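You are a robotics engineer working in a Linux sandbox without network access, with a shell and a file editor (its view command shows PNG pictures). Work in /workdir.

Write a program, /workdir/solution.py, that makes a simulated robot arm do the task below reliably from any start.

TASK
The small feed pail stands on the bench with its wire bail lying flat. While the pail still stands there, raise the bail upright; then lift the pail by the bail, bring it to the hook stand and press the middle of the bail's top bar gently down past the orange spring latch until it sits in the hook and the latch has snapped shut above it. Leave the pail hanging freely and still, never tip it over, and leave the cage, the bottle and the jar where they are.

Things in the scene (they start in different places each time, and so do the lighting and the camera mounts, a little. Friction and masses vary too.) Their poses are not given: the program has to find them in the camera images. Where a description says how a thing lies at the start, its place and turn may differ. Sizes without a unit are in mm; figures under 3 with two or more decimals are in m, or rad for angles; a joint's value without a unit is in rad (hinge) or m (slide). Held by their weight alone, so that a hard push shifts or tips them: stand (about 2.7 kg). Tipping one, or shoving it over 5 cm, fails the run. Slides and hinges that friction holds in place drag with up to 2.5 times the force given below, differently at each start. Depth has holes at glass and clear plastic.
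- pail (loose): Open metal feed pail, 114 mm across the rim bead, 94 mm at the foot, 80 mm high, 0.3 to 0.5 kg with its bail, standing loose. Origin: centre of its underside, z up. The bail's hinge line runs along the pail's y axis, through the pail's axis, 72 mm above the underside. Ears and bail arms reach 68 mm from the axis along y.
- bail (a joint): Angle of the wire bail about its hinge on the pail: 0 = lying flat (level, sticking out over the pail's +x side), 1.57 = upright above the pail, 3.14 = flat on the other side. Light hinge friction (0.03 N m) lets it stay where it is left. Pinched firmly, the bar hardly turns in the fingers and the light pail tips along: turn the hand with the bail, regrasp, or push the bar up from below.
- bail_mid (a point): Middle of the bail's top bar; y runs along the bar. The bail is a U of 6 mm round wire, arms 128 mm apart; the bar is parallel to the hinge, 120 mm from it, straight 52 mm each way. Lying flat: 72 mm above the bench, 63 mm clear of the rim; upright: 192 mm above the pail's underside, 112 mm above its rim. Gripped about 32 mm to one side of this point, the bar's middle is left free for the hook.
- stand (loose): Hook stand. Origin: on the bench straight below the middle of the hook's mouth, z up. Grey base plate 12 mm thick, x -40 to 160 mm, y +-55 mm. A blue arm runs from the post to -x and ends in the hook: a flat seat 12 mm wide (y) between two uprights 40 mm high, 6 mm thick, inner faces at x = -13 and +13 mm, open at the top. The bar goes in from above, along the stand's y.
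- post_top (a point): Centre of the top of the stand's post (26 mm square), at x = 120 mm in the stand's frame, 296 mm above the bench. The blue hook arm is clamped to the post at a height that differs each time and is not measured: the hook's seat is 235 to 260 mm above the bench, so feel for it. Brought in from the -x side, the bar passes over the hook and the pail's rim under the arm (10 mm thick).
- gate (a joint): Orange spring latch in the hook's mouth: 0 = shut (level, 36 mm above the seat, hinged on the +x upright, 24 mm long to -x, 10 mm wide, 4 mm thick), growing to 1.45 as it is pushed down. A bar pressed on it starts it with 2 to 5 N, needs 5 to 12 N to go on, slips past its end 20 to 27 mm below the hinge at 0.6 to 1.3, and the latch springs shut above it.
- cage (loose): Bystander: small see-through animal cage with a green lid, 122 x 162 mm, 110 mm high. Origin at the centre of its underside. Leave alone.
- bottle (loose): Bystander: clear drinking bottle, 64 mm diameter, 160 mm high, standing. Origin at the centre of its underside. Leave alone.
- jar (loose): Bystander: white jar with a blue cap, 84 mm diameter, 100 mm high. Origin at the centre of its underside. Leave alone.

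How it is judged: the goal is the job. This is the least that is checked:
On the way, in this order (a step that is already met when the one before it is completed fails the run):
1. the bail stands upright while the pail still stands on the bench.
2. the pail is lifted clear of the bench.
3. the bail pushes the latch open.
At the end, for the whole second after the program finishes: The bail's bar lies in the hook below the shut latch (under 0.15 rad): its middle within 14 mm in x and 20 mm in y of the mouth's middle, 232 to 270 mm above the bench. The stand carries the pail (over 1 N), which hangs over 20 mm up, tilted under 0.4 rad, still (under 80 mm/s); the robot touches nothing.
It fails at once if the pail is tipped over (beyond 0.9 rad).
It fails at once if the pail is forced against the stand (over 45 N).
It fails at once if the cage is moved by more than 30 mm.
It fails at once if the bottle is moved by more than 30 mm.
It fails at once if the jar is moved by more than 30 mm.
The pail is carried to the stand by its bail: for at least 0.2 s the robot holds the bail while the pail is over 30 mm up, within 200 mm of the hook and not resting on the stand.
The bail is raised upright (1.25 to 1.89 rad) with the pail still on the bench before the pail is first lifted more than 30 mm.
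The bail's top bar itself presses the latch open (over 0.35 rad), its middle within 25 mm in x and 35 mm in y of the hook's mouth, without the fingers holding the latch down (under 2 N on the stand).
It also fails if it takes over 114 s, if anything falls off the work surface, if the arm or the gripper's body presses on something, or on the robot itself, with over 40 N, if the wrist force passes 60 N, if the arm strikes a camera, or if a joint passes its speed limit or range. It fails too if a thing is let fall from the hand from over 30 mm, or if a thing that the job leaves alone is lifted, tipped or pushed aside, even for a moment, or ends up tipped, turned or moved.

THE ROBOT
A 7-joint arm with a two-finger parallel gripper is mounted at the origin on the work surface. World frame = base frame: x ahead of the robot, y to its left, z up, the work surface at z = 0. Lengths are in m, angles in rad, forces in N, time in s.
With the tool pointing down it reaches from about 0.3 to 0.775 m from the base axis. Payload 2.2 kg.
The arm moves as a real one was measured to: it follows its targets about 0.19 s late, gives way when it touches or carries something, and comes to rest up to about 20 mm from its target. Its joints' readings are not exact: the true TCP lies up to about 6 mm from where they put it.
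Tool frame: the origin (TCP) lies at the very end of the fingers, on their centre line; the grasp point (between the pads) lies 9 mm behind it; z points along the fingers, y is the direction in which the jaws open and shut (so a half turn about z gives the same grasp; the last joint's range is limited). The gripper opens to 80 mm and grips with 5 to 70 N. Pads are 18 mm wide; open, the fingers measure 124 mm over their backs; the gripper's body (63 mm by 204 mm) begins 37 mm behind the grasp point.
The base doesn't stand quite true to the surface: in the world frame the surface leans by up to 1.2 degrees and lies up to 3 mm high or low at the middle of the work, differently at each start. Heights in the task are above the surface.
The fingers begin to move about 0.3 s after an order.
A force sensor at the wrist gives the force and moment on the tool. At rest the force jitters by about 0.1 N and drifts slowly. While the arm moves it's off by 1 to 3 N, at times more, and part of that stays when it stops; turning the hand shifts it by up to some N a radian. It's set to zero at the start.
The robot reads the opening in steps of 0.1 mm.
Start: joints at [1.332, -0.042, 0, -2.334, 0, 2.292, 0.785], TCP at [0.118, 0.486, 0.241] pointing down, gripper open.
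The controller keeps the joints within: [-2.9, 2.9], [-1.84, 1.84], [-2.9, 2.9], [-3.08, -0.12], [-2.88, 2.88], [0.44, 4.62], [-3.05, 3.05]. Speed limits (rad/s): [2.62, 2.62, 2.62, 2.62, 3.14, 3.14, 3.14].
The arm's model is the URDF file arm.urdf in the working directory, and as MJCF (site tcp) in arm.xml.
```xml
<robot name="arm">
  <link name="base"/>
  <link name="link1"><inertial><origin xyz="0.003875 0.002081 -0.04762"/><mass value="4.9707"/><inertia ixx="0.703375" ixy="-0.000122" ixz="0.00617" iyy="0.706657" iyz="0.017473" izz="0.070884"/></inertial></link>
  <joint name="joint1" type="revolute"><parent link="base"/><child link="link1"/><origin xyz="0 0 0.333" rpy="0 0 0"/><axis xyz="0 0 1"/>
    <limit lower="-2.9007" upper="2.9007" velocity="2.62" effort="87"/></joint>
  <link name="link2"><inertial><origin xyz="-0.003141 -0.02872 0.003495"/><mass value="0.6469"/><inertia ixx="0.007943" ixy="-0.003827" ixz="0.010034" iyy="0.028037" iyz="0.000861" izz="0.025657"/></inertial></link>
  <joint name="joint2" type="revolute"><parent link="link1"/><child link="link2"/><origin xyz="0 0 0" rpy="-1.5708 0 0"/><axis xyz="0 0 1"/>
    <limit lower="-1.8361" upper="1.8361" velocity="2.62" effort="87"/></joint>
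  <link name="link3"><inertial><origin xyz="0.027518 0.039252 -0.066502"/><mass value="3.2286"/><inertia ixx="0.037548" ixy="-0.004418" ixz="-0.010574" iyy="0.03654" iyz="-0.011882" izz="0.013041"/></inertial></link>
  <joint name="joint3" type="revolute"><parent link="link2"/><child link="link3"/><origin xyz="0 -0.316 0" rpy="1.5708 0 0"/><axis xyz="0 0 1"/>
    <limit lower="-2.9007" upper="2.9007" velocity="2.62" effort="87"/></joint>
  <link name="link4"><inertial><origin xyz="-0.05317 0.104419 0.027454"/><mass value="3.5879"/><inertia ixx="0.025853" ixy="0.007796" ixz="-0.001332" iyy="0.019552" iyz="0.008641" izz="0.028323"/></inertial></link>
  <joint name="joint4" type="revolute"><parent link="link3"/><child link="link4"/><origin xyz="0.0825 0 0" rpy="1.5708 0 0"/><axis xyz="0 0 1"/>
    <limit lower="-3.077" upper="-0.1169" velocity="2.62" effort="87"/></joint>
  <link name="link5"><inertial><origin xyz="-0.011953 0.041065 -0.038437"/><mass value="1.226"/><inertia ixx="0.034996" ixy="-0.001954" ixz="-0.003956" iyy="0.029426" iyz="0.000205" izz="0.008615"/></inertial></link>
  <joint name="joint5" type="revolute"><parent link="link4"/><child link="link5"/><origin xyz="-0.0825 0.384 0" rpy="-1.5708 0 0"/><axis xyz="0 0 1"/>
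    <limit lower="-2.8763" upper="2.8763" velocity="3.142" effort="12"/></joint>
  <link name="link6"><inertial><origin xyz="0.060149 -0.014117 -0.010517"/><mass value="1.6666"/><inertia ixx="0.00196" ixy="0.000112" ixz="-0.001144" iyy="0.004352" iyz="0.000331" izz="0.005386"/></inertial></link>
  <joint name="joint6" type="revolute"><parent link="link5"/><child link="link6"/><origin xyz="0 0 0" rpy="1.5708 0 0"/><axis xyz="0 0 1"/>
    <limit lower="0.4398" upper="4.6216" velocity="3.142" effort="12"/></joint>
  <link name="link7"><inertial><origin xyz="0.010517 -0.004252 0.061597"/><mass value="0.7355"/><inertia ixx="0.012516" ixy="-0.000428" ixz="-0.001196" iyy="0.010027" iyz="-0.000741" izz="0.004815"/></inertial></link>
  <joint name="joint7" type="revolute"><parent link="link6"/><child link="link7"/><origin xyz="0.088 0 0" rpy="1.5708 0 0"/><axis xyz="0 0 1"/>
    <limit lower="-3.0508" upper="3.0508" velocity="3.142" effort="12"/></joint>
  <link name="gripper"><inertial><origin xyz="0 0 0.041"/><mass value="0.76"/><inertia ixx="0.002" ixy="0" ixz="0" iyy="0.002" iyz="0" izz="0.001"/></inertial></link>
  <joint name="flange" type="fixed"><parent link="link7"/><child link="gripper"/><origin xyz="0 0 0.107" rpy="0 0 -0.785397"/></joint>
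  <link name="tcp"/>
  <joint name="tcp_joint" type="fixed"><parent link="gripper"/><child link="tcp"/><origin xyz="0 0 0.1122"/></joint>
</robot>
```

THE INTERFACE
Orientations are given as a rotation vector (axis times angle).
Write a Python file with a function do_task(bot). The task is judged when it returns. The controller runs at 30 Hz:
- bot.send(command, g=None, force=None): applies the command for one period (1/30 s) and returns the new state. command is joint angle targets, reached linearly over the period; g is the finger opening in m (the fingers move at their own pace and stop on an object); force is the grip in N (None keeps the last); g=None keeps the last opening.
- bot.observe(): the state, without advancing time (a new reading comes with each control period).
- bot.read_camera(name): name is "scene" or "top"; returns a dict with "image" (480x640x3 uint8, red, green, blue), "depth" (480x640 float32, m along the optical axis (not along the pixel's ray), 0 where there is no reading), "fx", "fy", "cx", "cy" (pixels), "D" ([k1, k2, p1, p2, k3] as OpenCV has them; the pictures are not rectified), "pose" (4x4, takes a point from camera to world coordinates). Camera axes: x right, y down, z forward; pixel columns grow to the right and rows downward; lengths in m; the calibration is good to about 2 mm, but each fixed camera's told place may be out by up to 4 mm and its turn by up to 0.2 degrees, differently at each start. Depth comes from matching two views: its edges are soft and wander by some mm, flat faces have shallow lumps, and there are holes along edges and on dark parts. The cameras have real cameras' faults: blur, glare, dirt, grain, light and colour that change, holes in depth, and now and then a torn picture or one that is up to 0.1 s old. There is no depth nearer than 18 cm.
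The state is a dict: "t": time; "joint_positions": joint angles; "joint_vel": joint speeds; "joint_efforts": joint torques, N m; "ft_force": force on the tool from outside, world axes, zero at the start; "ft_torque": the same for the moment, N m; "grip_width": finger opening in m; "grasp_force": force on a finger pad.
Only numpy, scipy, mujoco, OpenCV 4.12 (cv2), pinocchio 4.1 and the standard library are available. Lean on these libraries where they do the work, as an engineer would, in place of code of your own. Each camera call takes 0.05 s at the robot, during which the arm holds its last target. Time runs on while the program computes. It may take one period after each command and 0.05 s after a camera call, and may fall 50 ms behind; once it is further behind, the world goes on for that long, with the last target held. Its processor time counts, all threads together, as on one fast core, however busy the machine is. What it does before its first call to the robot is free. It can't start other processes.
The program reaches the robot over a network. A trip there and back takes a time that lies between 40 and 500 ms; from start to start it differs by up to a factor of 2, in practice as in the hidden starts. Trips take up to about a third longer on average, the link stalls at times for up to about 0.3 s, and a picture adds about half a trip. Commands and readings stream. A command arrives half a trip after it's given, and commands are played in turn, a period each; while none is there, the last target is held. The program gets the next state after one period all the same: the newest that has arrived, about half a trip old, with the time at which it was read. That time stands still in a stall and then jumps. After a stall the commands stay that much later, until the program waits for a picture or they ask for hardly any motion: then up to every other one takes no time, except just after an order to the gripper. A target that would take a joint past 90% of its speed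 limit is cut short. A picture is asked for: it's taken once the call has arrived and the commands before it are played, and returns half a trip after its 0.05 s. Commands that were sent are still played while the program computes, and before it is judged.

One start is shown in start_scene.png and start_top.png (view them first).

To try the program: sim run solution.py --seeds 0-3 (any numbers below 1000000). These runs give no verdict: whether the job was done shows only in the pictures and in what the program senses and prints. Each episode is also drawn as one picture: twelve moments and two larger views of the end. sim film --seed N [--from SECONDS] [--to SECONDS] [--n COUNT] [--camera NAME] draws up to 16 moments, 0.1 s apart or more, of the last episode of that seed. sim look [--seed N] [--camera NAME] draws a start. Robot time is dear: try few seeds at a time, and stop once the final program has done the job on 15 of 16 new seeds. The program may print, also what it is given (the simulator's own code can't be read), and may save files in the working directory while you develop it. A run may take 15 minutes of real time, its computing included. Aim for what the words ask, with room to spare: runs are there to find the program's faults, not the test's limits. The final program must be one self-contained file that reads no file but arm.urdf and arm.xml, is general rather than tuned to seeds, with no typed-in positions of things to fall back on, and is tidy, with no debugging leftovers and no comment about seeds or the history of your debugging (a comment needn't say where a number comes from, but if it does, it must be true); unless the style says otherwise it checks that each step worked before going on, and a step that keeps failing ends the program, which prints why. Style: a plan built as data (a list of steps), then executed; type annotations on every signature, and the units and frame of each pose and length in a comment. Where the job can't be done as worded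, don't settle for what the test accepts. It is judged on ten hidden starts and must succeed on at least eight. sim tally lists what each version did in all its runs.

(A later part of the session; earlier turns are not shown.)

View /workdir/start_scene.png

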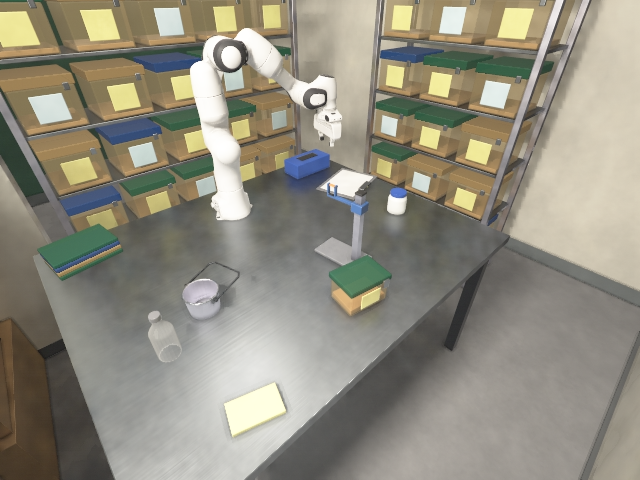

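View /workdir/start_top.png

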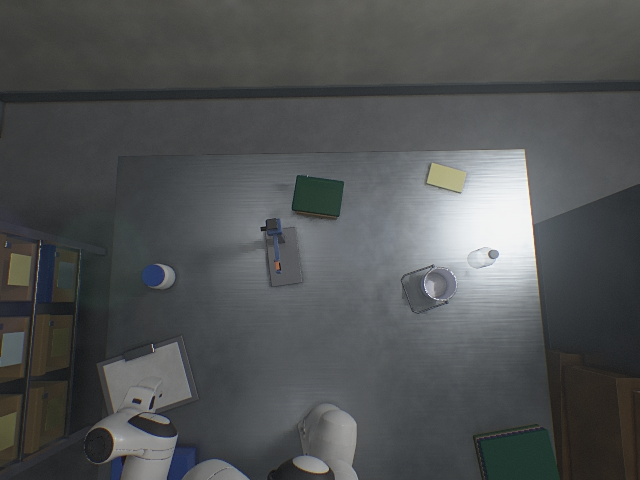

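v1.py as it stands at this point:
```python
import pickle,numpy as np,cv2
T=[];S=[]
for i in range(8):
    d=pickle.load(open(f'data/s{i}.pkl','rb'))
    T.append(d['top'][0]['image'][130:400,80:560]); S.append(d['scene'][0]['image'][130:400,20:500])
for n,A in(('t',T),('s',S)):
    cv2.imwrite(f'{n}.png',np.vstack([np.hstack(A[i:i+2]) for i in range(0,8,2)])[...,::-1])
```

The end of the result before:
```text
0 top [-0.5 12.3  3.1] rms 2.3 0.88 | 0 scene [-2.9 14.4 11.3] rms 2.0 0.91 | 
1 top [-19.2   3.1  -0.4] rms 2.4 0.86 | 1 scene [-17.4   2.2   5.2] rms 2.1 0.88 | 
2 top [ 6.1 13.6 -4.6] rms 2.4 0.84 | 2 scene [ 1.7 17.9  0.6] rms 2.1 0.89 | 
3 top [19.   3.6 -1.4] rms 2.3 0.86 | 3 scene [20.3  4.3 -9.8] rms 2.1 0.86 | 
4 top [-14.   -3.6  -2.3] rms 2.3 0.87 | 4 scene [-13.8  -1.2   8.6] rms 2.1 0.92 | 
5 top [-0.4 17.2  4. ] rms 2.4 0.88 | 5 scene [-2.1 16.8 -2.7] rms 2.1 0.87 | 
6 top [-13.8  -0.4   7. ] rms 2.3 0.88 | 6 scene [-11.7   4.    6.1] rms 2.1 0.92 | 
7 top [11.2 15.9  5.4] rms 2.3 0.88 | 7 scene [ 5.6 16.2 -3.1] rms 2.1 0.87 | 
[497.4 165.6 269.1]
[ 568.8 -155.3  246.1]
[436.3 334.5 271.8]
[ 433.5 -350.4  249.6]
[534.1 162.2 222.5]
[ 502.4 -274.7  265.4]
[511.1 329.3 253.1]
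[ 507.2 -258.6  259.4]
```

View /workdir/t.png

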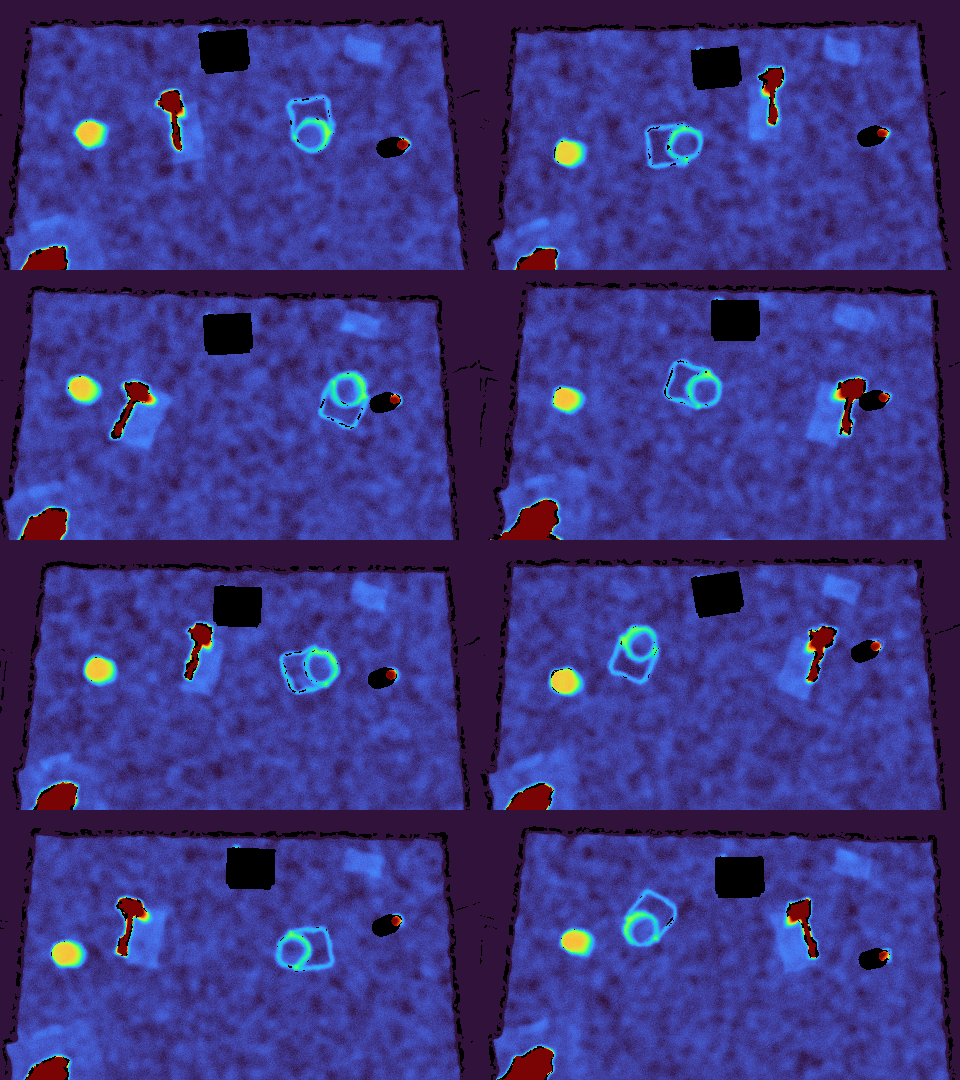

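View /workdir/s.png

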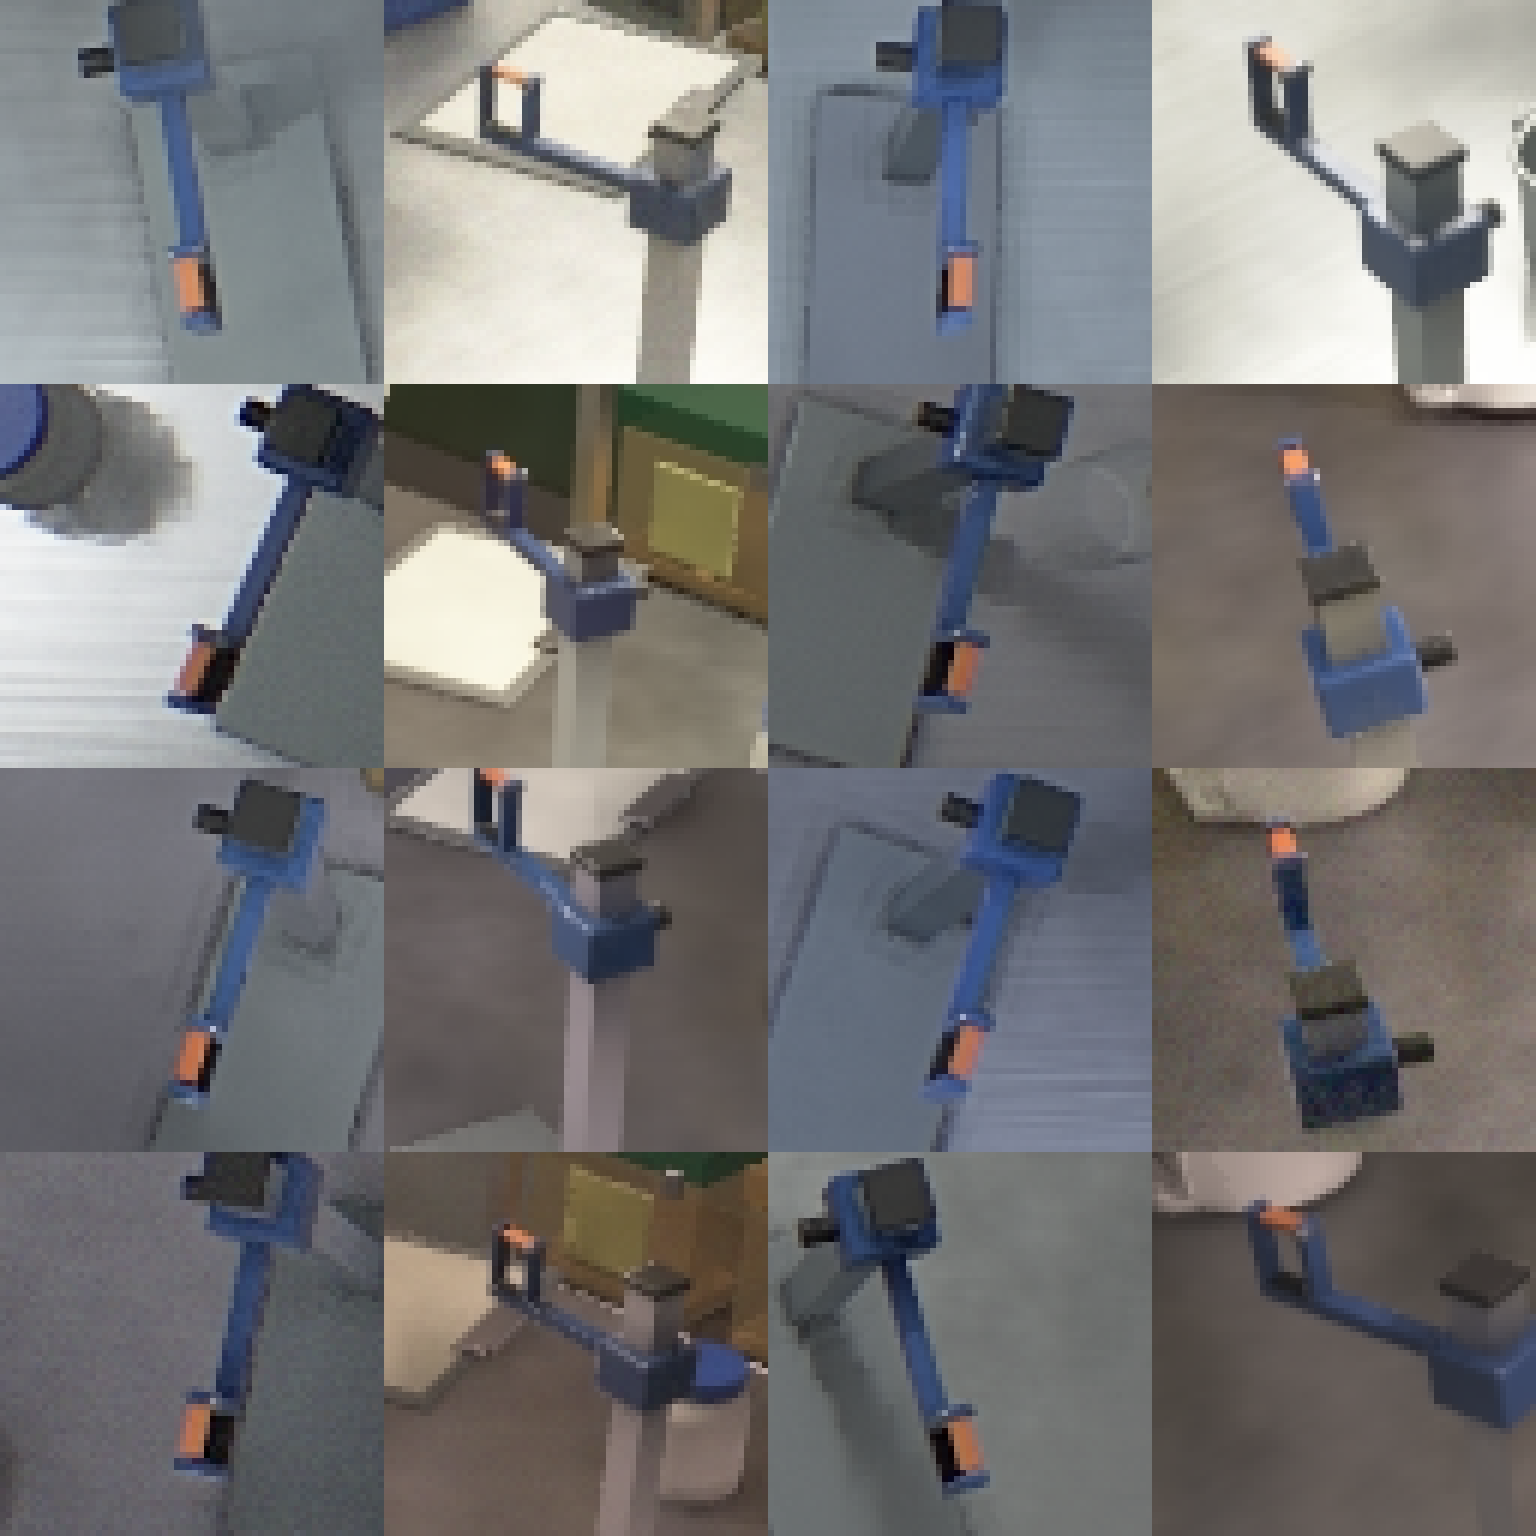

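```bash
cd /workdir; mkdir -p src; cat > src/a_head.py <<'E'
"""Raise a feed pail's bail, carry the pail by it and hang it in a latched hook.

Units are m, rad, N and s. Points and directions are in the world frame (the
robot's base frame) unless a comment names another frame:
  pail frame:  origin under the pail's centre, x to the side the bail lay on, y along the hinge
  hook frame:  origin at the middle of the shut latch's top, x towards the post, z up
  tool frame:  origin at the fingertips, y the way the jaws move, z along the fingers
The job is the list PLAN at the end of the file; do_task executes it.
"""
from __future__ import annotations

import itertools
from collections import deque
from dataclasses import dataclass, field, replace
from typing import Any, Callable

import cv2
import mujoco
import numpy as np
from scipy import ndimage, optimize
from scipy.spatial.transform import Rotation

Array = np.ndarray
UP = np.array([0.0, 0.0, 1.0])
UPRIGHT = np.pi / 2  # rad, bail angle

# The things (m).
HINGE_HEIGHT = 0.072  # bail's hinge above the bench
BAIL_RADIUS = 0.120  # hinge to top bar
BAIL_HALF_WIDTH = 0.064  # bar's middle to a bail arm
BAR_HALF_LENGTH = 0.052  # straight part of the bar, each way
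WIRE_RADIUS = 0.003
RIM_RADIUS = 0.055  # middle of the rim bead
RIM_HEIGHT = 0.078  # middle of the rim bead above the bench
LATCH_HEIGHTS = (0.273, 0.298)  # lowest and highest top of the shut latch above the bench
LATCH_TO_SEAT = 0.038  # top of the shut latch down to the seat
UPRIGHT_OUTSIDE = 0.019  # mouth's middle to the outer face of the hook's near upright
WORK_AREA = np.array([[0.28, -0.65], [0.95, 0.65]])  # world x, y: corners of the area searched
WORK_MIDDLE = np.array([0.5, 0.0])  # world x, y where the bench is taken to be at z = 0


class StepFailed(Exception):
    """A step did not have its effect; the message says what was sensed."""


def heading(yaw: float) -> Array:
    """Level unit vector at yaw (rad) from the world's x axis."""
    return np.array([np.cos(yaw), np.sin(yaw), 0.0])


def wrap(angle: float) -> float:
    """The same direction as angle (rad), within -pi to pi."""
    return (angle + np.pi) % (2 * np.pi) - np.pi


E
cat > src/b_vision.py <<'E'
# ---------------------------------------------------------------- seeing


class View:
    """One camera's picture, the median of a few so that grain and torn frames drop out."""

    def __init__(self, bot: Any, name: str, count: int = 3) -> None:
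        frames = [bot.read_camera(name) for _ in range(count)]
        first = frames[0]
        self.image = np.sort([f["image"] for f in frames], axis=0)[count // 2].astype(np.float32)
        self.depth = np.sort([f["depth"] for f in frames], axis=0)[count // 2]  # m, optical axis
        self.matrix = np.array([[first["fx"], 0, first["cx"]], [0, first["fy"], first["cy"]], [0, 0, 1]])
        self.distortion = np.asarray(first["D"], float)
        self.rotation = first["pose"][:3, :3]  # camera frame to world
        self.centre = first["pose"][:3, 3]  # m, world

    def project(self, points: Array) -> Array:
        """Pixels (column, row) of world points (m). Of the distortion only the radial part counts."""
        local = (points - self.centre) @ self.rotation
        flat = local[..., :2] / local[..., 2:]
        r2 = np.sum(flat**2, axis=-1, keepdims=True)
        flat = flat * (1 + r2 * (self.distortion[0] + r2 * self.distortion[1]))
        return flat * np.diag(self.matrix)[:2] + self.matrix[:2, 2]

    def rays(self, pixels: Array) -> Array:
        """World directions through pixels (column, row), scaled to 1 m of depth."""
        flat = cv2.undistortPoints(pixels.reshape(-1, 1, 2).astype(float), self.matrix, self.distortion)
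        return np.c_[flat[:, 0], np.ones(len(flat))] @ self.rotation.T

    def sample(self, picture: Array, points: Array) -> Array:
        """Values of a one-channel picture where world points (m) appear in it."""
        pixels = self.project(points)
        return ndimage.map_coordinates(picture, [pixels[..., 1], pixels[..., 0]], order=1)

    def cloud(self, mask: Array) -> Array:
        """World points (m) of the masked pixels that have a depth."""
        rows, columns = np.nonzero(mask & (self.depth > 0))
        return self.centre + self.rays(np.c_[columns, rows]) * self.depth[rows, columns, None]

    def wire_map(self) -> Array:
        """0 to 1 for each pixel: how much it looks like a thin dark wire."""
        brightness = np.log(self.image.mean(axis=2) + 8)
        ridge = cv2.morphologyEx(brightness, cv2.MORPH_BLACKHAT, np.ones((5, 5), np.uint8))
        return cv2.GaussianBlur(np.tanh(ridge / 0.7), (0, 0), 0.8)

    def orange_map(self) -> Array:
        """Grey levels by which each pixel is redder than green and blue."""
        return self.image[..., 0] - self.image[..., 1:].max(axis=2)


@dataclass(frozen=True)
class Bench:
    """The work surface, a plane through WORK_MIDDLE at z = 0."""

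    slope: Array  # dz/dx and dz/dy, world

    def point(self, xy: Array, height: float) -> Array:
        """World points (m) at world x, y (m) and a height (m) above the bench."""
        return np.concatenate([xy, ((xy - WORK_MIDDLE) @ self.slope + height)[..., None]], axis=-1)


@dataclass(frozen=True)
class Pail:
    """The pail standing on the bench."""

    hinge: Array  # m, world: middle of the bail's hinge line
    yaw: float  # rad, world heading of the pail's x axis
    bail: float  # rad, bail angle

    def radial(self) -> Array:
        """World unit vector from the hinge to the bar."""
        return np.cos(self.bail) * heading(self.yaw) + np.sin(self.bail) * UP

    def bar(self) -> Array:
        """Middle of the top bar (m, world)."""
        return self.hinge + BAIL_RADIUS * self.radial()

    def wire(self) -> Array:
        """Points along the bail (m, world)."""
        arm = np.linspace(0, BAIL_RADIUS - (BAIL_HALF_WIDTH - BAR_HALF_LENGTH), 20)
        bar = np.linspace(-BAR_HALF_LENGTH, BAR_HALF_LENGTH, 26)
        out = np.r_[arm, arm, np.full_like(bar, BAIL_RADIUS)]
        across = np.r_[np.full_like(arm, -BAIL_HALF_WIDTH), np.full_like(arm, BAIL_HALF_WIDTH), bar]
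        return self.hinge + np.outer(out, self.radial()) + np.outer(across, heading(self.yaw + np.pi / 2))


@dataclass(frozen=True)
class Hook:
    """The hook frame."""

    origin: Array  # m, world
    yaw: float  # rad, world heading from the hook to the post

    def point(self, x: float, y: float, z: float) -> Array:
        """World point (m) of a point in the hook frame (m)."""
        return self.origin + x * heading(self.yaw) + y * heading(self.yaw + np.pi / 2) + z * UP


def grid(low: Array, high: Array, step: float) -> Array:
    """Rows by columns of x, y (m) between two corners."""
    axes = [np.arange(a, b + step / 2, step) for a, b in zip(low, high)]
    return np.stack(np.meshgrid(*axes, indexing="ij"), axis=-1)


def in_work_area(points: Array) -> Array:
    """Which world points (m) lie over the area searched."""
    return np.all((points[:, :2] > WORK_AREA[0]) & (points[:, :2] < WORK_AREA[1]), axis=1)


def fit_plane(view: View) -> Array:
    """The bench as this camera's depth has it: dz/dx, dz/dy and z (m) at WORK_MIDDLE."""
    sparse = np.zeros(view.depth.shape, bool)
    sparse[::4, ::4] = True
    points = view.cloud(sparse)
    points = points[in_work_area(points) & (np.abs(points[:, 2]) < 0.04)]
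    terms = np.c_[points[:, :2] - WORK_MIDDLE, np.ones(len(points))]
    return optimize.least_squares(lambda plane: terms @ plane - points[:, 2], np.zeros(3),
                                  loss="cauchy", f_scale=0.003).x


def height_map(view: View, plane: Array) -> Array:
    """Height (m) of each pixel above the camera's own bench plane; -1 where there is no depth."""
    points = view.cloud(view.depth > 0)
    heights = np.full(view.depth.shape, -1.0)
    heights[view.depth > 0] = points[:, 2] - (points[:, :2] - WORK_MIDDLE) @ plane[:2] - plane[2]
    return heights


def find_rim(top: View, heights: Array, bench: Bench) -> Array:
    """World x, y (m) of the pail, roughly: a ring of its size and height, low in the middle."""
    step = 0.004  # m
    places = grid(*WORK_AREA, step)
    seen = top.sample(heights, bench.point(places, RIM_HEIGHT))
    radius = np.linalg.norm(grid(np.full(2, -0.06), np.full(2, 0.06), step), axis=-1)
    ring, middle = np.abs(radius - RIM_RADIUS + step / 2) < step, radius < 0.02
    score = cv2.filter2D(((seen > 0.02) & (seen < 0.09)).astype(float), -1, ring / ring.sum())
    score -= cv2.filter2D(((seen > 0.06) | (seen < -0.02)).astype(float), -1, middle / middle.sum())
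    score = cv2.GaussianBlur(score, (0, 0), 1)
    if score.max() < 0.5:
        raise StepFailed("no pail in the top camera's depth")
    return places[np.unravel_index(score.argmax(), score.shape)]


def find_pail(views: list[View], bench: Bench, near: Array, yaws: Array, bails: Array) -> Pail:
    """Fit the bail's wire to the pictures, near world x, y (m), from candidate angles (rad).

    The cameras share the angles, but each has a position of its own, as their told
    places disagree by some mm. The first view is the top one.
    """
    maps = [view.wire_map() for view in views]

    def pail_at(xy: Array, yaw: float, bail: float) -> Pail:
        return Pail(bench.point(xy, HINGE_HEIGHT), yaw, bail)

    def best_place(index: int, around: Array, reach: float, yaw: float, bail: float) -> tuple[float, Array]:
        shifts = grid(np.full(2, -reach), np.full(2, reach), 0.003).reshape(-1, 2)
        points = pail_at(around, yaw, bail).wire()[::2] + np.c_[shifts, np.zeros(len(shifts))][:, None]
        scores = views[index].sample(maps[index], points).mean(axis=1)
        return scores.max(), around + shifts[scores.argmax()]

    def candidate(yaw: float, bail: float) -> tuple[float, Array]:
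        score, place = best_place(0, near, 0.015, yaw, bail)
        side_score, side_place = best_place(1, place, 0.012, yaw, bail)
        return score + side_score, np.r_[place, side_place, yaw, bail]

    def matches(fit: Array) -> Array:
        bail = fit[5] if len(bails) > 1 else bails[0]
        return np.array([view.sample(wires, pail_at(xy, fit[4], bail).wire()).mean()
                         for view, wires, xy in zip(views, maps, (fit[:2], fit[2:4]))])

    start = max((candidate(*angles) for angles in itertools.product(yaws, bails)), key=lambda c: c[0])[1]
    simplex = start + np.vstack([np.zeros(6), np.diag([0.002] * 4 + [0.03] * 2)])
    fit = optimize.minimize(lambda f: -matches(f).sum(), start, method="Nelder-Mead",
                            options={"initial_simplex": simplex, "maxfev": 400}).x
    top_match, side_match = matches(fit)
    debug("pail fit", fit, top_match, side_match)
    if top_match < 0.2:
        raise StepFailed(f"the bail's wire is not clear in the top picture (match {top_match:.2f})")
    side_weight = 0.3 if side_match > 0.2 else 0.0
    return pail_at(fit[:2] + side_weight * (fit[2:4] - fit[:2]), fit[4], fit[5] if len(bails) > 1 else bails[0])


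def orange_spot(view: View, allowed: Array) -> Array | None:
    """Pixel (column, row) at the middle of the most orange spot within a mask, if there is one."""
    orange = view.orange_map()
    smooth = cv2.GaussianBlur(orange, (0, 0), 0.8) * allowed
    if smooth.max() < 25:
        return None
    peak = np.unravel_index(smooth.argmax(), smooth.shape)
    level = 0.5 * smooth[peak]
    labels = ndimage.label(orange > level)[0]
    if not labels[peak] or np.sum(labels == labels[peak]) > 120:
        return None
    return np.array(ndimage.center_of_mass(np.minimum(orange - level, level), labels, labels[peak]))[::-1]


def find_hook(top: View, side: View, heights: Array, bench: Bench) -> Hook:
    """Triangulate the orange latch and take the yaw from the blue arm behind it."""
    tall = np.zeros(heights.shape, np.uint8)
    tall[heights > 0.2] = in_work_area(top.cloud(heights > 0.2))
    tall[heights > 0.33] = 0
    pixel = orange_spot(top, cv2.dilate(tall, np.ones((13, 13), np.uint8)))
    if pixel is None:
        raise StepFailed("no orange latch in the top picture")
    ray = top.rays(pixel)[0]

    def on_ray(z: float) -> Array:
        return top.centre + ray * (z - top.centre[2]) / ray[2]

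    low, high = (bench.point(on_ray(h)[:2], h)[2] for h in LATCH_HEIGHTS)  # m, world z
    ends = np.round(side.project(np.array([on_ray(low), on_ray(high)]))).astype(int).tolist()
    side_pixel = orange_spot(side, cv2.line(np.zeros_like(tall), ends[0], ends[1], 1, thickness=11))
    latch = on_ray((low + high) / 2)
    if side_pixel is not None:
        side_ray = side.rays(side_pixel)[0]
        depths = np.linalg.lstsq(np.c_[ray, -side_ray], side.centre - top.centre, rcond=None)[0]
        from_top, from_side = top.centre + depths[0] * ray, side.centre + depths[1] * side_ray
        debug("latch", from_top, from_side, low, high)
        latch = on_ray(np.clip(from_top[2], low, high)) + 0.4 * (from_side - from_top)

    blue = np.maximum(top.image[..., 2] - top.image[..., 0], 0) / (top.image.sum(axis=2) + 30)
    seat = on_ray(latch[2]) - LATCH_TO_SEAT * UP
    along = np.linspace(0.028, 0.088, 16)  # m, hook frame x: the bare stretch of the arm

    def arm_match(yaw: float, shift: float) -> float:
        line = seat + np.outer(along, heading(yaw))
        left, middle, right = (top.sample(blue, line + (shift + y) * heading(yaw + np.pi / 2)).mean()
                               for y in (-0.012, 0.0, 0.012))
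        return middle - (left + right) / 2

    blue = cv2.GaussianBlur(blue, (0, 0), 1.2)
    yaw = max(np.arange(-np.pi, np.pi, 0.05), key=lambda angle: arm_match(angle, 0.0))
    fit = optimize.minimize(lambda f: -arm_match(*f), [yaw, 0.0], method="Nelder-Mead",
                            options={"initial_simplex": [[yaw, 0], [yaw + 0.03, 0], [yaw, 0.001]], "fatol": 1e-6})
    debug("arm", yaw, fit.x, fit.fun)
    if -fit.fun < 0.02:
        raise StepFailed("no blue arm beside the latch in the top picture")
    return Hook(latch, fit.x[0])


def find_obstacles(top: View, heights: Array, bench: Bench, pail: Pail) -> Array:
    """World points (m) on all that stands in the work area except the pail."""
    solid = top.cloud(cv2.erode((heights > 0.04).astype(np.uint8), np.ones((3, 3), np.uint8)) > 0)[::3]
    from_pail = np.minimum(*(np.linalg.norm(solid[:, :2] - p[:2], axis=1) for p in (pail.hinge, pail.bar())))
    solid = solid[in_work_area(solid) & ((from_pail > 0.085) | (solid[:, 2] > 0.1))]
    # Clear things are holes in the depth: one stands where both its foot and its side fall in a hole.
    holes = cv2.morphologyEx((top.depth == 0).astype(np.float32), cv2.MORPH_OPEN, np.ones((7, 7), np.uint8))
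    places = grid(*WORK_AREA, 0.008).reshape(-1, 2)
    clear = places[np.all([top.sample(holes, bench.point(places, h)) > 0.5 for h in (0.0, 0.1)], axis=0)]
    return np.vstack([solid] + [bench.point(clear, h) for h in (0.04, 0.08, 0.12)])


E
cat > tv.py <<'E'
import pickle,sys,time,numpy as np,cv2
np.set_printoptions(precision=4,suppress=True,linewidth=150)
debug=print
exec(open('src/a_head.py').read()+open('src/b_vision.py').read())
class B:
    def __init__(s,d):s.d=d
    def read_camera(s,n):return s.d[n].pop(0)
def crop(v,c,pts,r=40,k=5):
    u=v.project(c).astype(int);im=cv2.resize(v.image[u[1]-r:u[1]+r,u[0]-r:u[0]+r].astype(np.uint8),None,fx=k,fy=k,interpolation=cv2.INTER_CUBIC)
    for p in v.project(pts):cv2.circle(im,tuple(((p-u+r+.5)*k).astype(int).tolist()),1,(255,0,0),-1)
    return im
if __name__=='__main__':
  rows=[]
  for i in range(8):
    b=B(pickle.load(open(f'data/s{i}.pkl','rb')))
    for rep in range(2):
        t0=time.process_time()
        top,side=View(b,'top'),View(b,'scene');pl=fit_plane(top);bench=Bench((pl[:2]+fit_plane(side)[:2])/2)
        H=height_map(top,pl);t1=time.process_time();xy=find_rim(top,H,bench)
        p=find_pail([top,side],bench,xy,np.arange(-np.pi,np.pi,.07),np.zeros(1));t2=time.process_time()
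        h=find_hook(top,side,H,bench);ob=find_obstacles(top,H,bench,p)
        print(i,xy,p,h,len(ob),'cpu',np.diff([t0,t1,t2,time.process_time()]))
    hp=np.array([h.point(0,0,0)]+[h.point(x,0,-.038) for x in np.arange(0,.13,.01)])
    rows.append(np.hstack([crop(v,p.bar()/2+p.hinge/2,p.wire()[::2],k=3,r=36) for v in(top,side)]+[crop(v,h.point(.05,0,0),hp,k=3,r=36) for v in(top,side)]))
  cv2.imwrite('t.png',np.vstack([np.hstack(rows[i:i+2]) for i in range(0,8,2)])[...,::-1])
E
python tv.py
```

View /workdir/t.png

```text
pail fit [ 0.5335 -0.2484  0.5181 -0.2441  0.1087  0.0331] 0.5640666 0.44413662
latch [0.4943 0.1628 0.3016] [0.4913 0.1593 0.3008] 0.2751849244770247 0.30013768172009875
arm 0.20840734641019498 [0.1801 0.0007] -0.14358335733413696
0 [ 0.532 -0.234] Pail(hinge=array([ 0.5289, -0.2471,  0.0687]), yaw=np.float64(0.10874160646048911), bail=np.float64(0.0)) Hook(origin=array([0.4932, 0.1616, 0.2998]), yaw=np.float64(0.1801173075260432)) 1234 cpu [0.2883 0.5178 0.1052]
Traceback (most recent call last):
  File "/workdir/tv.py", line 19, in <module>
    H=height_map(top,pl);t1=time.process_time();xy=find_rim(top,H,bench)
                                                   ~~~~~~~~^^^^^^^^^^^^^
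  File "<string>", line 195, in find_rim
StepFailed: no pail in the top camera's depth
```

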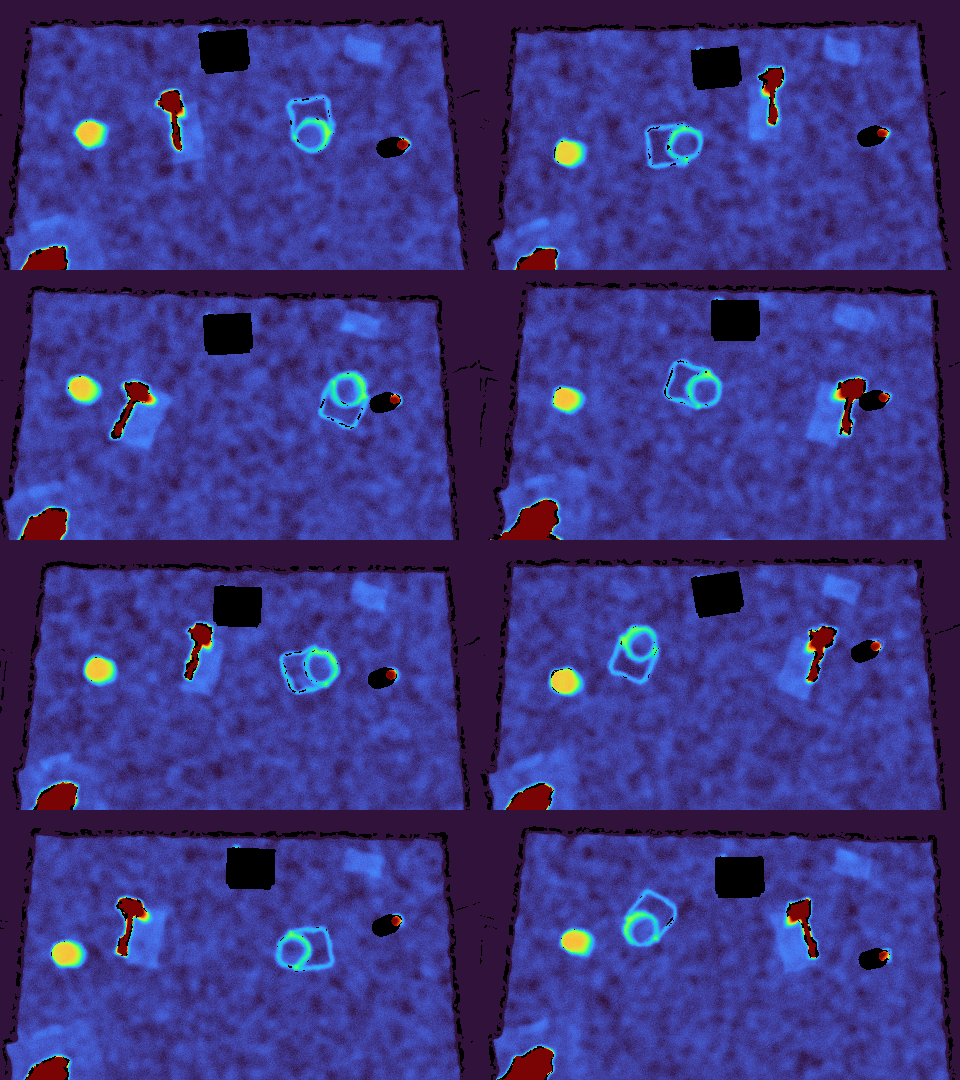

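```bash
cd /workdir; python - <<'E'
s=open('src/b_vision.py').read()
a=s.index('    seen = top.sample(heights, bench.point(places, RIM_HEIGHT))');b=s.index('        raise StepFailed("no pail in')
s=s[:a]+'''    seen = top.sample(ndimage.maximum_filter(heights, 3), bench.point(places, RIM_HEIGHT))
    radius = np.linalg.norm(grid(np.full(2, -0.06), np.full(2, 0.06), step), axis=-1)
    ring, middle = np.abs(radius - RIM_RADIUS + step) < step, radius < 0.02
    score = cv2.filter2D(np.interp(seen, [0.01, 0.04, 0.085, 0.1], [0, 1, 1, -1]), -1, ring / ring.sum())
    score -= cv2.filter2D(((seen > 0.07) | (seen < -0.02)).astype(float), -1, middle / middle.sum())
    score = cv2.GaussianBlur(score, (0, 0), 1)
    debug("rim", score.max(), score[np.linalg.norm(places-places[np.unravel_index(score.argmax(), score.shape)],axis=-1)>.15].max())
    if score.max() < 0.45:
'''+s[b:]
open('src/b_vision.py','w').write(s)
E
python tv.py
```

View /workdir/t.png

```text
rim 0.8961740122052816 0.2543575442206288
pail fit [ 0.5335 -0.2484  0.5181 -0.244   0.1087  0.0178] 0.5640641 0.44413874
latch [0.4943 0.1628 0.3016] [0.4913 0.1593 0.3008] 0.2751849244770247 0.30013768172009875
arm 0.20840734641019498 [0.1801 0.0007] -0.14358335733413696
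0 [ 0.532 -0.242] Pail(hinge=array([ 0.5289, -0.2471,  0.0687]), yaw=np.float64(0.108694860706056), bail=np.float64(0.0)) Hook(origin=array([0.4932, 0.1616, 0.2998]), yaw=np.float64(0.1801173075260432)) 1234 cpu [0.2619 0.554  0.0948]
rim 0.9117229226441209 0.23012743444637226
pail fit [ 0.5335 -0.2484  0.5182 -0.244   0.1087  0.019 ] 0.5636566 0.44831648
latch [0.4943 0.1627 0.3019] [0.4914 0.1593 0.301 ] 0.27519229884685475 0.3001453095616937
arm 0.20840734641019498 [0.1801 0.0007] -0.14304298162460327
0 [ 0.532 -0.242] Pail(hinge=array([ 0.5289, -0.247 ,  0.0687]), yaw=np.float64(0.10871989780124558), bail=np.float64(0.0)) Hook(origin=array([0.4933, 0.1617, 0.2998]), yaw=np.float64(0.18009335885707534)) 1233 cpu [0.238  0.5592 0.0953]
rim 0.9041855065572527 0.2459011584392618
pail fit [0.5091 0.1225 0.5102 0.1194 1.6925 0.0194] 0.5258656 0.34826663
latch [ 0.5653 -0.1501  0.2795] [ 0.562  -0.1549  0.2797] 0.271489867698707 0.2965649764962751
arm -0.04159265358980413 [-0.0398  0.    ] -0.12746331095695496
1 [0.508 0.118] Pail(hinge=array([0.5094, 0.1216, 0.0721]), yaw=np.float64(1.6925343982391294), bail=np.float64(0.0)) Hook(origin=array([ 0.564 , -0.1521,  0.2796]), yaw=np.float64(-0.03976855789359329)) 1224 cpu [0.1736 0.4343 0.0744]
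rim 0.8492260721290789 0.23812028575186436
pail fit [0.509  0.1226 0.5101 0.119  1.6883 0.0137] 0.5262675 0.34632596
latch [ 0.5652 -0.1502  0.2796] [ 0.5619 -0.155   0.2797] 0.2714659830159985 0.2965419015403443
arm -0.04159265358980413 [-0.0398  0.    ] -0.12727640569210052
1 [0.508 0.122] Pail(hinge=array([0.5093, 0.1215, 0.0721]), yaw=np.float64(1.688331606338929), bail=np.float64(0.0)) Hook(origin=array([ 0.5639, -0.1521,  0.2796]), yaw=np.float64(-0.03981663129340527)) 1205 cpu [0.1595 0.4381 0.0671]
rim 0.9694761367367647 0.36155932926591156
pail fit [ 0.5967 -0.3815  0.5818 -0.3744  2.7308  0.0437] 0.5831474 0.42106935
latch [0.4348 0.3256 0.3027] [0.4324 0.3229 0.3018] 0.27796405067894103 0.30284517204355177
arm -0.34159265358980306 [-0.3594  0.002 ] -0.12969186902046204
2 [ 0.592 -0.37 ] Pail(hinge=array([ 0.5922, -0.3794,  0.0665]), yaw=np.float64(2.7307851779591448), bail=np.float64(0.0)) Hook(origin=array([0.4338, 0.3245, 0.3023]), yaw=np.float64(-0.3594112083902725)) 1201 cpu [0.1536 0.4533 0.068 ]
rim 0.9656515218305738 0.3233352387754523
pail fit [ 0.5967 -0.3815  0.5817 -0.3743  2.7307  0.0258] 0.5846519 0.42059487
latch [0.4346 0.3256 0.3026] [0.4322 0.323  0.3017] 0.27801749927161623 0.3028989668460488
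arm -0.34159265358980306 [-0.3595  0.002 ] -0.12748776376247406
2 [ 0.592 -0.374] Pail(hinge=array([ 0.5922, -0.3794,  0.0664]), yaw=np.float64(2.7307123103699498), bail=np.float64(0.0)) Hook(origin=array([0.4336, 0.3246, 0.3022]), yaw=np.float64(-0.3594825084419132)) 1204 cpu [0.1566 0.4454 0.0703]
rim 0.9269655958462255 0.3191107557567543
pail fit [0.5619 0.0718 0.5583 0.0818 1.2782 0.0264] 0.5564808 0.27723
latch [ 0.4319 -0.3438  0.2733] [ 0.4329 -0.3418  0.2728] 0.2703624322385396 0.29535861133440916
arm -0.24159265358980342 [-0.2745  0.0017] -0.1477501541376114
3 [0.556 0.07 ] Pail(hinge=array([0.5609, 0.0748, 0.0735]), yaw=np.float64(1.2781520322380122), bail=np.float64(0.0)) Hook(origin=array([ 0.4323, -0.343 ,  0.2731]), yaw=np.float64(-0.274533355350621)) 1179 cpu [0.171  0.4405 0.0827]
rim 0.9656494132784245 0.30093800732069426
pail fit [0.5619 0.0717 0.5583 0.0819 1.2778 0.0149] 0.55748254 0.2787
latch [ 0.4321 -0.3438  0.2734] [ 0.433  -0.3419  0.2729] 0.2705096556519927 0.29550358260112497
arm -0.24159265358980342 [-0.2788  0.0019] -0.1463291347026825
3 [0.556 0.07 ] Pail(hinge=array([0.5608, 0.0748, 0.0734]), yaw=np.float64(1.2778396222449229), bail=np.float64(0.0)) Hook(origin=array([ 0.4325, -0.343 ,  0.2732]), yaw=np.float64(-0.2787691905400864)) 1191 cpu [0.1679 0.4424 0.0682]
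rim 0.9337527751677174 0.2457040554858591
pail fit [ 0.5677 -0.263   0.5572 -0.2675  1.8089  0.1006] 0.610096 0.2396515
latch [0.5234 0.1533 0.2965] [0.5234 0.1532 0.2965] 0.2721213148235551 0.29717761980086516
arm -0.29159265358980324 [-0.274   0.0001] -0.1542665809392929
4 [ 0.564 -0.262] Pail(hinge=array([ 0.5645, -0.2644,  0.0719]), yaw=np.float64(1.8089355081385283), bail=np.float64(0.0)) Hook(origin=array([0.5234, 0.1533, 0.2965]), yaw=np.float64(-0.2740205273048631)) 1211 cpu [0.1684 0.478  0.0724]
rim 0.8522814959492483 0.21729517103773482
pail fit [ 0.5679 -0.263   0.5501 -0.2441  1.8138  0.0413] 0.60703576 0.35412276
latch [0.5234 0.1533 0.2965] [0.5234 0.1533 0.2965] 0.27209725812186303 0.2971535061692528
arm -0.29159265358980324 [-0.2716 -0.    ] -0.15360552072525024
4 [ 0.568 -0.262] Pail(hinge=array([ 0.5626, -0.2574,  0.072 ]), yaw=np.float64(1.8138440474033461), bail=np.float64(0.0)) Hook(origin=array([0.5234, 0.1533, 0.2965]), yaw=np.float64(-0.2716274814778152)) 1235 cpu [0.1489 0.482  0.0646]
rim 0.9550583249839032 0.2221130490831975
pail fit [0.6336 0.2587 0.6272 0.2601 2.8145 0.0141] 0.49503985 0.350607
latch [ 0.5005 -0.2708  0.2891] [ 0.4998 -0.2719  0.2893] 0.26855651081438814 0.29365576709142843
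arm -0.34159265358980306 [-0.355   0.0006] -0.1471787691116333
5 [0.632 0.254] Pail(hinge=array([0.6317, 0.2591, 0.0759]), yaw=np.float64(2.814526863828519), bail=np.float64(0.0)) Hook(origin=array([ 0.5002, -0.2712,  0.2891]), yaw=np.float64(-0.3550394684644267)) 1229 cpu [0.1578 0.4385 0.0649]
rim 0.9671025008241261 0.22596233440896993
pail fit [0.6336 0.2587 0.627  0.2599 2.8151 0.0096] 0.49415392 0.34617198
latch [ 0.5005 -0.2708  0.2888] [ 0.4997 -0.2722  0.289 ] 0.2685515961489126 0.2936503946054203
arm -0.34159265358980306 [-0.3588  0.001 ] -0.14758159220218658
5 [0.632 0.258] Pail(hinge=array([0.6316, 0.259 , 0.076 ]), yaw=np.float64(2.815128042729482), bail=np.float64(0.0)) Hook(origin=array([ 0.5002, -0.2714,  0.2889]), yaw=np.float64(-0.3588125397815545)) 1239 cpu [0.1786 0.4497 0.0672]
rim 0.8799040674947812 0.28108845547451267
pail fit [ 0.5192 -0.1903  0.5158 -0.185  -1.4098  0.0175] 0.6179637 0.436566
latch [0.5119 0.3216 0.2808] [0.5124 0.3221 0.281 ] 0.2733473528473312 0.29836295741584906
arm -0.14159265358980377 [-0.145  -0.0004] -0.15929177403450012
6 [ 0.52 -0.19] Pail(hinge=array([ 0.5182, -0.1887,  0.0714]), yaw=np.float64(-1.4097985387734249), bail=np.float64(0.0)) Hook(origin=array([0.5121, 0.3218, 0.2809]), yaw=np.float64(-0.1449891933693545)) 1188 cpu [0.1666 0.4478 0.0711]
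rim 0.8937680920290526 0.30396082036198113
pail fit [ 0.5191 -0.1902  0.5157 -0.1849 -1.4095  0.0028] 0.6189096 0.43855184
latch [0.5118 0.3216 0.2809] [0.5122 0.3219 0.2811] 0.27340046248699584 0.2984135956862201
arm -0.14159265358980377 [-0.1425 -0.0005] -0.16014423966407776
6 [ 0.516 -0.186] Pail(hinge=array([ 0.5181, -0.1886,  0.0714]), yaw=np.float64(-1.4095046223996448), bail=np.float64(0.0)) Hook(origin=array([0.512 , 0.3217, 0.281 ]), yaw=np.float64(-0.14252362275524175)) 1179 cpu [0.1683 0.4375 0.0727]
rim 0.9370649838138931 0.31804765548678937
pail fit [ 0.5778  0.2764  0.5774  0.2819 -0.5948  0.0551] 0.6171186 0.2661731
latch [ 0.4998 -0.2544  0.2863] [ 0.5005 -0.2533  0.2861] 0.2689093505703257 0.2939614110136973
arm 0.2584073464101948 [0.2282 0.002 ] -0.1693532019853592
7 [0.576 0.274] Pail(hinge=array([0.5777, 0.2781, 0.0771]), yaw=np.float64(-0.5948394592642872), bail=np.float64(0.0)) Hook(origin=array([ 0.5001, -0.2539,  0.2862]), yaw=np.float64(0.22824584429104108)) 1193 cpu [0.1979 0.5605 0.1016]
rim 0.9077993895777304 0.3198203966689987
pail fit [ 0.5778  0.2764  0.5775  0.2817 -0.5949  0.0139] 0.61743903 0.26720792
latch [ 0.4998 -0.2544  0.2862] [ 0.5005 -0.2532  0.2861] 0.2688917659107124 0.29394173654359373
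arm 0.2584073464101948 [0.2282 0.002 ] -0.17008337378501892
7 [0.572 0.274] Pail(hinge=array([0.5777, 0.278 , 0.0772]), yaw=np.float64(-0.5948660814859119), bail=np.float64(0.0)) Hook(origin=array([ 0.5001, -0.2539,  0.2862]), yaw=np.float64(0.228230114322605)) 1200 cpu [0.2262 0.5698 0.0887]
```

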